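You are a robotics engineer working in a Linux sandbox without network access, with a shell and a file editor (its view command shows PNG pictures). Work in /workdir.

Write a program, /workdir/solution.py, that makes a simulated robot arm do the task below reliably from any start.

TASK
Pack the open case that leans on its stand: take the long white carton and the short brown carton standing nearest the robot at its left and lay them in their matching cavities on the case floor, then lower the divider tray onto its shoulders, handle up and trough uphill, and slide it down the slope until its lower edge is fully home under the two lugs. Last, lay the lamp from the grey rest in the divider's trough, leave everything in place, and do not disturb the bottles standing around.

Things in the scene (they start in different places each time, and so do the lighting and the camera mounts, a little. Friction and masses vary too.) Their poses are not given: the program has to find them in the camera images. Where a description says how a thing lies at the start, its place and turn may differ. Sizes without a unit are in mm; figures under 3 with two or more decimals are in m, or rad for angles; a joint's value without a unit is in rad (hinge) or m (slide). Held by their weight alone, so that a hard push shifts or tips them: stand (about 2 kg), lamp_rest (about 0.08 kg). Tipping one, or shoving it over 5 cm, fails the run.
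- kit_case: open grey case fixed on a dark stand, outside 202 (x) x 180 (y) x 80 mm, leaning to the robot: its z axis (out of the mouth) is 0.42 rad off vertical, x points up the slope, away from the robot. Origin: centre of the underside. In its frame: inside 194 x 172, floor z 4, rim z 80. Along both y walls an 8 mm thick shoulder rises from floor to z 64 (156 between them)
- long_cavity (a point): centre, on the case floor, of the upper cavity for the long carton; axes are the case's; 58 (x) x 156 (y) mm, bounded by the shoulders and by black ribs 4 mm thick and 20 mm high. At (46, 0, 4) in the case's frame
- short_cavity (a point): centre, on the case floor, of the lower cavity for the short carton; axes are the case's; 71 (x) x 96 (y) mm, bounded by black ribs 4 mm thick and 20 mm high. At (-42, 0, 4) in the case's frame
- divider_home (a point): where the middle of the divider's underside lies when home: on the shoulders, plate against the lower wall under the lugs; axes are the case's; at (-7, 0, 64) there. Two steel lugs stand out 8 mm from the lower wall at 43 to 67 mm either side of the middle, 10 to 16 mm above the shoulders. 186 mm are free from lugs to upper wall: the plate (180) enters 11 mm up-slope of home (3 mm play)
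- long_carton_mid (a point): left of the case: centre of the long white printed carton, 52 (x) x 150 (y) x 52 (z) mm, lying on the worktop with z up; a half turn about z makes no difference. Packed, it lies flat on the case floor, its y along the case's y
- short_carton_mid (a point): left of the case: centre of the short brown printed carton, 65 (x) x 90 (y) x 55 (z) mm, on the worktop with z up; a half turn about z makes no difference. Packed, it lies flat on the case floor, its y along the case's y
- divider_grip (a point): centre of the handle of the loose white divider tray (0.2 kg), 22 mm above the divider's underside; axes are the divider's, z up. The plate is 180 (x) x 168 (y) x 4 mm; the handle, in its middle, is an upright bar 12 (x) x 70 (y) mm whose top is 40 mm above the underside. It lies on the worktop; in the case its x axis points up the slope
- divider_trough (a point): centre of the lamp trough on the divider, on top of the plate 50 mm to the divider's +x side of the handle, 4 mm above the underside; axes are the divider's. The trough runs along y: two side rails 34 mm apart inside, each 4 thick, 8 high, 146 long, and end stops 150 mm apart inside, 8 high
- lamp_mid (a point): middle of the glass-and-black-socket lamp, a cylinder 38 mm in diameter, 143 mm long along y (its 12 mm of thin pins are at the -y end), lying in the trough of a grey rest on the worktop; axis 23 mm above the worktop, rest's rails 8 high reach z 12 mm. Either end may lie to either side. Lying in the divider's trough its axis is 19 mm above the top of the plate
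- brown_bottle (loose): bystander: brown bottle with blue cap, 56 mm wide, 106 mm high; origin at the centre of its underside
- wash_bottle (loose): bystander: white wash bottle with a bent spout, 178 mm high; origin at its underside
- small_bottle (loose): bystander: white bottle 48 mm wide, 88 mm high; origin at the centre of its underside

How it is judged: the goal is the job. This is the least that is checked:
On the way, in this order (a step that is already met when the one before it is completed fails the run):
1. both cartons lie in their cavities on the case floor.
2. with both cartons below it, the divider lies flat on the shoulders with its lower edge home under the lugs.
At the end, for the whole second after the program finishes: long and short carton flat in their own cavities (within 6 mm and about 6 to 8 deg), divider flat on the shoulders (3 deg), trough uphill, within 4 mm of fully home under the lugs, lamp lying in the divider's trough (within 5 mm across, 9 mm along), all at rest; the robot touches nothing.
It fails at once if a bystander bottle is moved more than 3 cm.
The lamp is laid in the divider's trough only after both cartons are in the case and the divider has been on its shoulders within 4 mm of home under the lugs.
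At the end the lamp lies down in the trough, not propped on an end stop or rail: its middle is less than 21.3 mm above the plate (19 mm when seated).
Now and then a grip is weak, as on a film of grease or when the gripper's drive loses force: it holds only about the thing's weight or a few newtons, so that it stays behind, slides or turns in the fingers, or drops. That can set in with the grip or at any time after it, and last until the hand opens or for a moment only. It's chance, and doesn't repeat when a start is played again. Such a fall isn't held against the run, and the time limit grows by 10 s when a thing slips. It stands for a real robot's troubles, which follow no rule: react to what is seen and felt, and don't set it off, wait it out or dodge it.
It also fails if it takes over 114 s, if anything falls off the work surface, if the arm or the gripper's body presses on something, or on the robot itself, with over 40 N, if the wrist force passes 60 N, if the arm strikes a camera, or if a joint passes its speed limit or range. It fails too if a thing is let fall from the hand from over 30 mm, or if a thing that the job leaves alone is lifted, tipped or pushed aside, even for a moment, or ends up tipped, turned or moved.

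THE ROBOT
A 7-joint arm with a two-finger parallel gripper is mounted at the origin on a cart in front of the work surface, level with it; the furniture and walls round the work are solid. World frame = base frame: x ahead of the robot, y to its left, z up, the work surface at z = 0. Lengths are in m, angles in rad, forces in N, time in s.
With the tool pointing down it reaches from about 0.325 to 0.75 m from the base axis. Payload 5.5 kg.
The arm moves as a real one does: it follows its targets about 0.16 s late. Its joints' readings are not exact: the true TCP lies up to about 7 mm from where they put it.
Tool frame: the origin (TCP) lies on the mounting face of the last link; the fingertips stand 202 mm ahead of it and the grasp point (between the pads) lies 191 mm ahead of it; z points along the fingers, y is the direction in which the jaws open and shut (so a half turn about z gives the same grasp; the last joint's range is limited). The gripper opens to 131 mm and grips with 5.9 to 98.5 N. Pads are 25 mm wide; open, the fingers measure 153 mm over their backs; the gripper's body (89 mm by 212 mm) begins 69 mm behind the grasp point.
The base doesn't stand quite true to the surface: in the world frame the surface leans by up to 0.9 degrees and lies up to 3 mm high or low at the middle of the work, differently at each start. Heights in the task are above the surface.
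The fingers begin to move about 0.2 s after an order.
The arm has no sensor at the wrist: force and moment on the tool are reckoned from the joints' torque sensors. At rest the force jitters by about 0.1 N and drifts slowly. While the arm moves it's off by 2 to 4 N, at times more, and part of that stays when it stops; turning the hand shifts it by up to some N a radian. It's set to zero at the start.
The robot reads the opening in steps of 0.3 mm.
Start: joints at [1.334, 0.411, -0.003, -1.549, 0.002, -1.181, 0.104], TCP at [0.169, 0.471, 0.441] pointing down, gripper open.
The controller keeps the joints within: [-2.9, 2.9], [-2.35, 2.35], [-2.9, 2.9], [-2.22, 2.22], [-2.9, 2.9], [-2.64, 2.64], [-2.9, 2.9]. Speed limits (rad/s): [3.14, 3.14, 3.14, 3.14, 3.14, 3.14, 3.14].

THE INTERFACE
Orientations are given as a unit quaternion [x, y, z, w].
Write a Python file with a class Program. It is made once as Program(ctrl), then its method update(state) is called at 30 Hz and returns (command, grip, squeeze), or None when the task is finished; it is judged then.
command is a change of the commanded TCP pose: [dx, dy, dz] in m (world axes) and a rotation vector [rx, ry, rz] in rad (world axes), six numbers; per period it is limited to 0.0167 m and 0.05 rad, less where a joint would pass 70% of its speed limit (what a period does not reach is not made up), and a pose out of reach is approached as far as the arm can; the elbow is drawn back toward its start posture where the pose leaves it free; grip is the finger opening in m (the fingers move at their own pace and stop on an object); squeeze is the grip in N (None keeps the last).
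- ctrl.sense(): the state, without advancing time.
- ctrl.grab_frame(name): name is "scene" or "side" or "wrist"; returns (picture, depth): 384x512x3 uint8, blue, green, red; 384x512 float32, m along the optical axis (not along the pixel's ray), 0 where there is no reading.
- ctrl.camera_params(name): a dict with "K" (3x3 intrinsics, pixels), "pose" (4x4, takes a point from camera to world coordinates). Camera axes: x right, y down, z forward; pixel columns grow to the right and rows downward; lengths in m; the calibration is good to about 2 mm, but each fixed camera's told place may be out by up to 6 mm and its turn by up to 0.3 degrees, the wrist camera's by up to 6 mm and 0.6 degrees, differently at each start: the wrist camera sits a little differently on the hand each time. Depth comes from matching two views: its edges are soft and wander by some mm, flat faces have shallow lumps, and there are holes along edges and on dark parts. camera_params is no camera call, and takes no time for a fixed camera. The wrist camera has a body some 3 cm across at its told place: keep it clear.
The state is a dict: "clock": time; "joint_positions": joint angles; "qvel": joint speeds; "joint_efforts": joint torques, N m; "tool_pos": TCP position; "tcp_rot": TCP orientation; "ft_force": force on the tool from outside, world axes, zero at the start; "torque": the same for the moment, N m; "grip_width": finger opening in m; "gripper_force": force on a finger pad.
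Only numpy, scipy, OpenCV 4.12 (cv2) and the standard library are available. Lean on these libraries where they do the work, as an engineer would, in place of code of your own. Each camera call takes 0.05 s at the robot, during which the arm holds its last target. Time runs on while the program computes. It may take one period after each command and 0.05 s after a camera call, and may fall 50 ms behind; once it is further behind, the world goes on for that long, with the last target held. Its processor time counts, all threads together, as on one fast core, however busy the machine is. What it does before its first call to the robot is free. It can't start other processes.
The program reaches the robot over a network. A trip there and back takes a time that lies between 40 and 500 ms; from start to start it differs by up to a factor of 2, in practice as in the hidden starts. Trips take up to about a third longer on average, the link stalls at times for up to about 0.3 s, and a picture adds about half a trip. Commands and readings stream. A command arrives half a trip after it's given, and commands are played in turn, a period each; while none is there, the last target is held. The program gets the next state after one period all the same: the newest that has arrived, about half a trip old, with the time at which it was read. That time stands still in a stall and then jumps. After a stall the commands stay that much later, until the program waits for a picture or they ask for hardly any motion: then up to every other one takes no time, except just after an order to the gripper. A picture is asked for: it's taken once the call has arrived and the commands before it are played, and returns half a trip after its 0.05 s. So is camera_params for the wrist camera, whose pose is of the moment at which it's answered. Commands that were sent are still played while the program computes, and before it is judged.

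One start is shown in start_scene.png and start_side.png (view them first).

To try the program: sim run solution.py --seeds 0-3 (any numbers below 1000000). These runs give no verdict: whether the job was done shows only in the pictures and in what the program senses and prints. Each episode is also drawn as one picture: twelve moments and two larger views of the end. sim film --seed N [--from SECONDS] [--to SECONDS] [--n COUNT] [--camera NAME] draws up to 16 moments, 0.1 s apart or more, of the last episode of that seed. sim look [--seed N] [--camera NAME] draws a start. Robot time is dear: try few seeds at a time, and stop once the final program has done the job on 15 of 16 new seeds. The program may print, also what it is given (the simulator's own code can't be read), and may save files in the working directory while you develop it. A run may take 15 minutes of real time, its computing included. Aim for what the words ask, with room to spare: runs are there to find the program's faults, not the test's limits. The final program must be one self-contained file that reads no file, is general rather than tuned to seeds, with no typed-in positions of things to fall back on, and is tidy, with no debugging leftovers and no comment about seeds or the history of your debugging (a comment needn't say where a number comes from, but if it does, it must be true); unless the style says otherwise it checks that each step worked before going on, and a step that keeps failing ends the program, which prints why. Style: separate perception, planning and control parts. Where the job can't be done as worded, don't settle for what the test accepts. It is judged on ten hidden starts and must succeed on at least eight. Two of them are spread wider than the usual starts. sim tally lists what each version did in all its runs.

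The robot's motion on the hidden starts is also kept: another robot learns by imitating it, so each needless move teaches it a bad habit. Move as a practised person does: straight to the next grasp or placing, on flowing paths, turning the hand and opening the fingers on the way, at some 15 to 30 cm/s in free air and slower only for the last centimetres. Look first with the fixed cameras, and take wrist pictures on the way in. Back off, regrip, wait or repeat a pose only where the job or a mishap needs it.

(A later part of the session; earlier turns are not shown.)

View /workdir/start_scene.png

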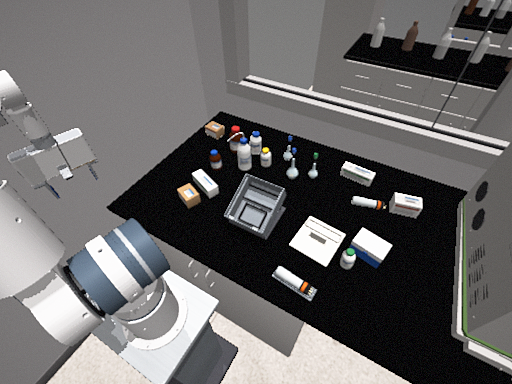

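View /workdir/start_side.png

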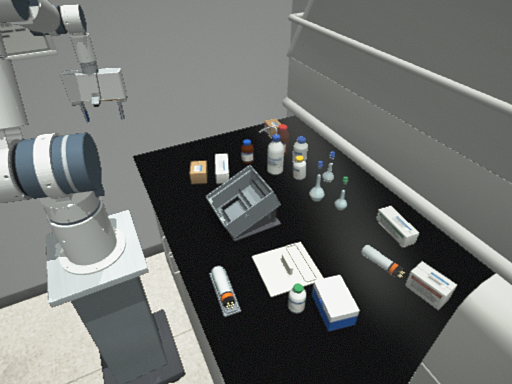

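```bash
cd /workdir; cat > dev/explore.py <<'E'
import numpy as np, pickle
from scipy.spatial.transform import Rotation as Rot
def Rz(a): return Rot.from_rotvec([0,0,a]).as_matrix()
def Ry(a): return Rot.from_rotvec([0,a,0]).as_matrix()
G=np.array([[0,1,0],[1,0,0],[0,0,-1.]])
class Program:
    def __init__(s,c):
        s.c=c; s.st=c.sense(); s.p=s.st['tool_pos'].copy(); s.R=Rot.from_quat(s.st['tcp_rot']); s.g=0.131; s.log=[]; s.pics=[]
        s.gen=s.run()
    def move(s,p,R,T):
        n=int(T*30); p0=s.p.copy(); rv=(Rot.from_matrix(R)*s.R.inv()).as_rotvec(); u0=0
        for i in range(1,n+1):
            t=i/n; u=t*t*(3-2*t); d=(p-p0)*(u-u0); r=rv*(u-u0); u0=u
            s.p=s.p+d; s.R=Rot.from_rotvec(r)*s.R
            yield np.r_[d,r]
    def wait(s,n):
        for i in range(n): yield np.zeros(6)
    def pic(s,tag,names=('wrist',)):
        for n in names:
            t0=s.c.sense()['clock']
            im,dp=s.c.grab_frame(n); st=s.c.sense(); p=s.c.camera_params(n); st2=s.c.sense()
            s.pics.append((tag,n,im,dp,p,st,st2)); print(tag,n,t0,st['clock'],st2['clock'])
    def at(s,pt,Ro,h,T):
        R=Ro@G
        yield from s.move(np.array(pt)+Ro[:,2]*(h+0.202),R,T)
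        yield from s.wait(12)
    def run(s):
        s.pic('start')
        s.g=0.095
        yield from s.at([0.428,0.324,0.055],Rz(-.2),0.08,1.8); s.pic('short')
        yield from s.at([0.626,0.244,0.052],Rz(.17),0.13,1.5); s.pic('long')
        s.g=0.06
        yield from s.at([0.644,-0.082,0.15],Rz(-.19)@Ry(-.42),0.13,2); s.pic('case13')
        yield from s.at([0.644,-0.082,0.15],Rz(-.19)@Ry(-.42),0.05,1); s.pic('case5')
        yield from s.at([0.644,-0.082,0.15],Rz(-.19)@Ry(-.42),0.13,1)
        s.g=0.04
        yield from s.at([0.538,-0.392,0.04],Rz(.14),0.09,2); s.pic('div',('wrist','side','scene'))
        s.g=0.0
        yield from s.at([0.39,-0.224,0.04],Rz(-.13),0.07,1.5); s.pic('lamp',('wrist','side','scene'))
        pickle.dump((s.log,s.pics),open('/workdir/data/ex0.pkl','wb'))
    def update(s,st):
        s.st=st
        c=next(s.gen,None)
        if c is None: return None
        s.log.append((st,s.p.copy(),s.R.as_quat(),s.g))
        return c,s.g,30
E
sim run dev/explore.py --seeds 0-0
cat > dev/v2.py <<'E'
import pickle,cv2,numpy as np
from scipy.spatial.transform import Rotation as Rot
np.set_printoptions(precision=4,suppress=True,linewidth=160)
log,pics=pickle.load(open('data/ex0.pkl','rb'))
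rows=[]
for tag,n,im,dp,p,st,st2 in pics:
    if n=='wrist':
        T=np.eye(4);T[:3,:3]=Rot.from_quat(st2['tcp_rot']).as_matrix();T[:3,3]=st2['tool_pos']
        X=np.linalg.inv(T)@p['pose'];print(tag,X[:3,3],Rot.from_matrix(X[:3,:3]).as_rotvec(),st2['joint_positions'],st2['ft_force'], st['tool_pos']-st2['tool_pos'])
        if tag!='start':
            dv=cv2.applyColorMap(np.clip((dp-0.15)/.25*255,0,255).astype(np.uint8),cv2.COLORMAP_TURBO);dv[dp==0]=0
            rows.append(cv2.resize(np.hstack([im[:280],dv[:280]]),None,fx=1.9,fy=1.9,interpolation=cv2.INTER_CUBIC))
cv2.imwrite('pics/a.png',np.vstack(rows[:3]));cv2.imwrite('pics/b.png',np.vstack(rows[3:]))
f=[cv2.resize(x[2],None,fx=2,fy=2,interpolation=cv2.INTER_CUBIC) for x in pics if x[1]!='wrist']
cv2.imwrite('pics/c.png',np.vstack([np.hstack(f[:2]),np.hstack(f[2:])]))
for i,(st,p,q,g) in enumerate(log):
    if i<70 and i%2==0 or i%10==0: print(i,round(st['clock'],3),(st['tool_pos']-p)*1000,st['ft_force'],g,round(st['grip_width'],4),round(st['gripper_force'],1))
E
python3 dev/v2.py; python3 -c "import matplotlib"
```

View /workdir/pics/a.png

View /workdir/pics/b.png

View /workdir/pics/c.png

```text
seed 0: ran (18.79 s)
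  peaks (forces smoothed over 0.04 s; joint_speed as a share of its limit): {'wrist_N': 1.52, 'joint_speed': 0.23}
  printed:
    start wrist 0.0 0.2 0.3333
    short wrist 2.525 2.8 2.9333
    long wrist 4.825 5.0917 5.2333
    case13 wrist 7.6333 7.9083 8.05
    case5 wrist 9.4417 9.7417 9.8833
    div wrist 13.6833 13.9417 14.0833
    div side 14.0833 14.35 14.35
    div scene 14.35 14.5917 14.5917
    lamp wrist 16.5 16.775 16.9083
    lamp side 16.9083 17.1667 17.1667
    lamp scene 17.1667 17.425 17.425
seed 0 drawn, picture: /workdir/pics/film_13_0.png
1 run
start [ 0.0712 -0.0078  0.0197] [-0.1887 -0.1893  1.5641] [ 1.3336  0.4182 -0.0021 -1.5558  0.0027 -1.181   0.1039] [ 0.0302 -0.5689  0.1686] [ 0.0001 -0.      0.    ]
short [ 0.0712 -0.0078  0.0197] [-0.1888 -0.1893  1.5641] [ 0.7438  0.5894 -0.0002 -1.5643  0.0097 -0.9761 -0.6326] [-1.3495  0.4844 -0.9056] [-0.0002  0.0001  0.    ]
long [ 0.0712 -0.0078  0.0196] [-0.1888 -0.1893  1.5641] [ 0.3344  0.7809  0.2406 -1.0275 -0.1596 -1.3458 -1.1978] [-4.0673 -0.0309 -0.0053] [-0.     -0.0001 -0.0001]
case13 [ 0.0712 -0.0078  0.0196] [-0.1888 -0.1893  1.5641] [ 0.1406  0.3351 -0.1582 -1.6918 -0.0195 -0.7031 -1.3681] [ 0.7229  0.8182 -1.0029] [ 0.0001  0.0002 -0.0001]
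case5 [ 0.0712 -0.0078  0.0197] [-0.1888 -0.1893  1.5641] [ 0.0994  0.4795 -0.1312 -1.7092 -0.0017 -0.5407 -1.3863] [-1.1034 -0.3994  0.5277] [-0.     -0.      0.0004]
div [ 0.0712 -0.0078  0.0197] [-0.1886 -0.1893  1.5641] [-0.6362  0.8231  0.1748 -1.1043 -0.1237 -1.2317 -2.1852] [-4.1739  0.9912  0.3118] [0.0001 0.0002 0.0005]
lamp [ 0.0712 -0.0078  0.0196] [-0.1888 -0.1893  1.5641] [-0.3458  0.5002 -0.0832 -1.8351  0.0733 -0.8128 -1.9094] [-1.6169  0.4207  0.1402] [ 0.     -0.0002 -0.0001]
0 0.0 [-0.2644  0.1477  0.0993] [0. 0. 0.] 0.095 0.1311 0.0
2 0.392 [-2.1781  1.2834  1.0917] [ 0.2254 -0.5526  0.4294] 0.095 0.1311 0.0
4 0.467 [-6.2089  3.5035  2.4884] [-0.076  -0.6347  0.1739] 0.095 0.1311 0.0
6 0.533 [-11.8554   6.6833   4.7031] [ 0.1217 -0.5863  0.265 ] 0.095 0.1311 0.0
8 0.592 [-19.1864  10.7717   7.4009] [ 0.0365 -0.493  -0.0022] 0.095 0.1311 0.0
10 0.667 [-27.7689  15.6161  10.6918] [-0.4047 -0.576   0.3531] 0.095 0.1311 0.0
12 0.733 [-35.9961  21.1087  14.4303] [-0.3487  0.0323 -0.3605] 0.095 0.1231 0.0
14 0.8 [-42.9193  26.4845  18.4457] [-1.0609  1.8221  0.5231] 0.095 0.1094 0.0
16 0.867 [-48.2636  29.6197  21.9748] [-0.4773  0.3402  0.9318] 0.095 0.0988 0.0
18 0.917 [-54.9179  33.1992  25.3887] [-0.0728  0.2321  0.3776] 0.095 0.0962 0.0
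20 0.992 [-58.6026  35.0091  27.6664] [ 0.4747  0.8633 -0.2854] 0.095 0.0952 0.0
22 1.058 [-62.8882  37.2958  30.5856] [-0.4719  0.8554  0.1968] 0.095 0.0949 0.0
24 1.133 [-64.8318  38.2604  33.0564] [-0.5841  0.8863 -0.1335] 0.095 0.0949 0.0
26 1.2 [-67.2382  39.6779  34.6125] [-0.0482  1.3047  0.1383] 0.095 0.0949 0.0
28 1.267 [-68.905   40.6189  35.1843] [-0.3372  0.1133  0.9435] 0.095 0.0949 0.0
30 1.333 [-69.7508  41.1702  35.4689] [-1.309   0.5419  0.8676] 0.095 0.0949 0.0
32 1.4 [-69.7956  41.2693  35.4707] [-0.7575  1.8673 -0.7991] 0.095 0.0949 0.0
34 1.467 [-69.0301  40.9034  35.2107] [-0.3645  0.783   0.2843] 0.095 0.0949 0.0
36 1.533 [-67.4881  40.0807  34.6281] [-1.5628  0.5594  0.4762] 0.095 0.0949 0.0
38 1.592 [-66.9196  39.7482  34.4193] [-0.868   1.5105  0.3993] 0.095 0.0949 0.0
40 1.667 [-62.0635  35.9665  32.0944] [-0.345   2.0974 -0.8813] 0.095 0.0949 0.0
42 1.733 [-58.3613  32.0764  29.8075] [-0.5034  0.6522 -0.9052] 0.095 0.0949 0.0
44 1.8 [-53.4125  28.0551  27.7883] [-0.263   0.1016 -0.6903] 0.095 0.0949 0.0
46 1.867 [-47.5057  24.2034  25.9854] [-0.2758  0.6004 -0.3748] 0.095 0.0949 0.0
48 1.933 [-41.533   20.8275  23.5012] [-0.059   0.7988 -0.3234] 0.095 0.0949 0.0
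50 2.0 [-34.8339  17.0325  20.6747] [-0.4101  1.2935 -1.0841] 0.095 0.0949 0.0
52 2.067 [-27.2564  12.6594  17.5517] [-0.8542  0.4894 -1.5115] 0.095 0.0949 0.0
54 2.133 [-19.1206   7.9716  14.2397] [-1.0485  1.0678 -1.803 ] 0.095 0.0949 0.0
56 2.2 [-11.768    4.0914  11.5053] [-0.9509  0.8612 -0.7979] 0.095 0.0949 0.0
58 2.267 [-6.0485  2.0272  9.2459] [-1.8909  0.6239 -0.2885] 0.095 0.0949 0.0
60 2.333 [-2.3634  0.961   7.4625] [-1.3398  1.0458 -0.7265] 0.095 0.0949 0.0
62 2.4 [-0.4589  0.5236  6.4509] [-1.6583  0.7576 -1.2095] 0.095 0.0949 0.0
64 2.467 [0.1592 0.7894 6.1661] [-1.766   0.8421 -0.8092] 0.095 0.0949 0.0
66 2.525 [0.0236 1.2899 6.1193] [-1.7579  0.5714 -0.8517] 0.095 0.0949 0.0
68 3.0 [-1.4564  2.2364  5.5093] [-1.367   0.3922 -0.8502] 0.095 0.0949 0.0
70 3.058 [-5.6824  3.9515  4.378 ] [-1.018   0.6137 -0.8611] 0.095 0.0949 0.0
80 3.4 [-41.4339  19.2031  -4.1783] [-2.779   0.7674 -0.3182] 0.095 0.0949 0.0
90 3.733 [-60.3117  26.2003  -9.0463] [-1.5345  1.0209 -1.3075] 0.095 0.0949 0.0
100 4.067 [-55.5378  23.9061  -8.3727] [-2.8575  1.5897  0.1471] 0.095 0.0949 0.0
110 4.4 [-23.4233  10.1242  -1.6291] [-3.4529 -0.1277 -1.2675] 0.095 0.0949 0.0
120 4.733 [0.7332 0.3314 4.0999] [-3.5583 -0.0147  0.0816] 0.095 0.0949 0.0
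130 5.467 [ 6.7547 15.6647  2.3564] [-3.984   0.0064 -0.1813] 0.06 0.0949 0.0
140 5.8 [19.8371 51.5855 -7.4443] [-3.2139  0.9555 -0.4753] 0.06 0.0619 0.0
150 6.125 [ 28.9174  74.3951 -11.2419] [-2.4245  1.3012 -1.4842] 0.06 0.0601 0.0
160 6.458 [ 30.8051  78.2846 -11.0098] [-2.3807  1.0187  0.0006] 0.06 0.0601 0.0
170 6.792 [25.799  64.8825 -7.2588] [-2.7756  0.7479 -0.552 ] 0.06 0.0601 0.0
180 7.117 [14.3568 35.2128 -0.5808] [-1.5987  1.2641 -0.0504] 0.06 0.0601 0.0
190 7.467 [1.9795 3.1876 5.6482] [-0.1167 -0.8449 -1.1816] 0.06 0.0601 0.0
200 8.208 [-2.3693  1.4435 13.4437] [ 0.6861  0.7267 -0.8164] 0.06 0.0601 0.0
210 8.55 [-13.6532   1.7902  41.616 ] [-0.4336  0.7096  0.5089] 0.06 0.0601 0.0
220 8.883 [-11.4996   3.2949  34.7057] [-0.9928  1.0927 -0.3562] 0.06 0.0601 0.0
230 9.208 [-0.8603  1.4775  9.8796] [-1.3134 -0.1916  0.0246] 0.06 0.0601 0.0
240 9.983 [2.6445 1.007  2.0089] [-1.1139 -0.4348  0.7649] 0.06 0.0601 0.0
250 10.317 [ 13.9067  -1.2733 -26.7069] [-1.0073 -0.9728 -0.7219] 0.06 0.0601 0.0
260 10.65 [ 14.2722  -1.1656 -27.0419] [-0.2518  0.0249 -0.0892] 0.06 0.0601 0.0
270 10.983 [ 4.525   0.6    -1.7873] [-0.6029  0.6614 -0.8291] 0.06 0.0601 0.0
280 11.308 [1.0115 2.1079 5.734 ] [-1.6443  0.1518 -1.7278] 0.04 0.0601 0.0
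290 11.65 [-1.9826 33.9842 18.4355] [-1.4609  1.66   -1.1167] 0.04 0.0591 0.0
300 11.983 [-5.0804 66.7642 34.1894] [-0.5979  0.5544 -0.5219] 0.04 0.04 0.0
310 12.317 [-6.0089 81.9093 39.7027] [-1.6252  2.0017 -0.0813] 0.04 0.04 0.0
320 12.65 [-5.4277 79.3127 37.7946] [-1.5705  0.9198 -0.1863] 0.04 0.04 0.0
330 12.983 [-3.7562 57.1277 29.0891] [-1.8941 -0.2775 -0.0976] 0.04 0.04 0.0
340 13.317 [-0.9295 17.5225 13.7371] [-3.7873 -0.9728  0.126 ] 0.04 0.04 0.0
350 13.65 [1.2102 1.9537 6.5524] [-4.0683  0.6681  0.0432] 0.04 0.04 0.0
360 14.9 [ 19.8525 -20.0916   8.3725] [-3.1383  0.1664  1.0301] 0.0 0.04 0.0
370 15.233 [ 43.4225 -47.9094   7.9461] [-2.208  -0.8993  0.7607] 0.0 0.0008 0.0
380 15.558 [ 51.0009 -54.9683  10.1382] [-1.7843 -1.0631 -0.2567] 0.0 0.0005 0.0
390 15.9 [ 36.0802 -37.2453   9.2901] [-2.4441  1.2202 -0.114 ] 0.0 0.0005 0.0
400 16.233 [ 8.3452 -5.6332  6.2749] [-1.8083  0.9746  0.8158] 0.0 0.0005 0.0
Traceback (most recent call last):
  File "<string>", line 1, in <module>
    import matplotlib
ModuleNotFoundError: No module named 'matplotlib'
```

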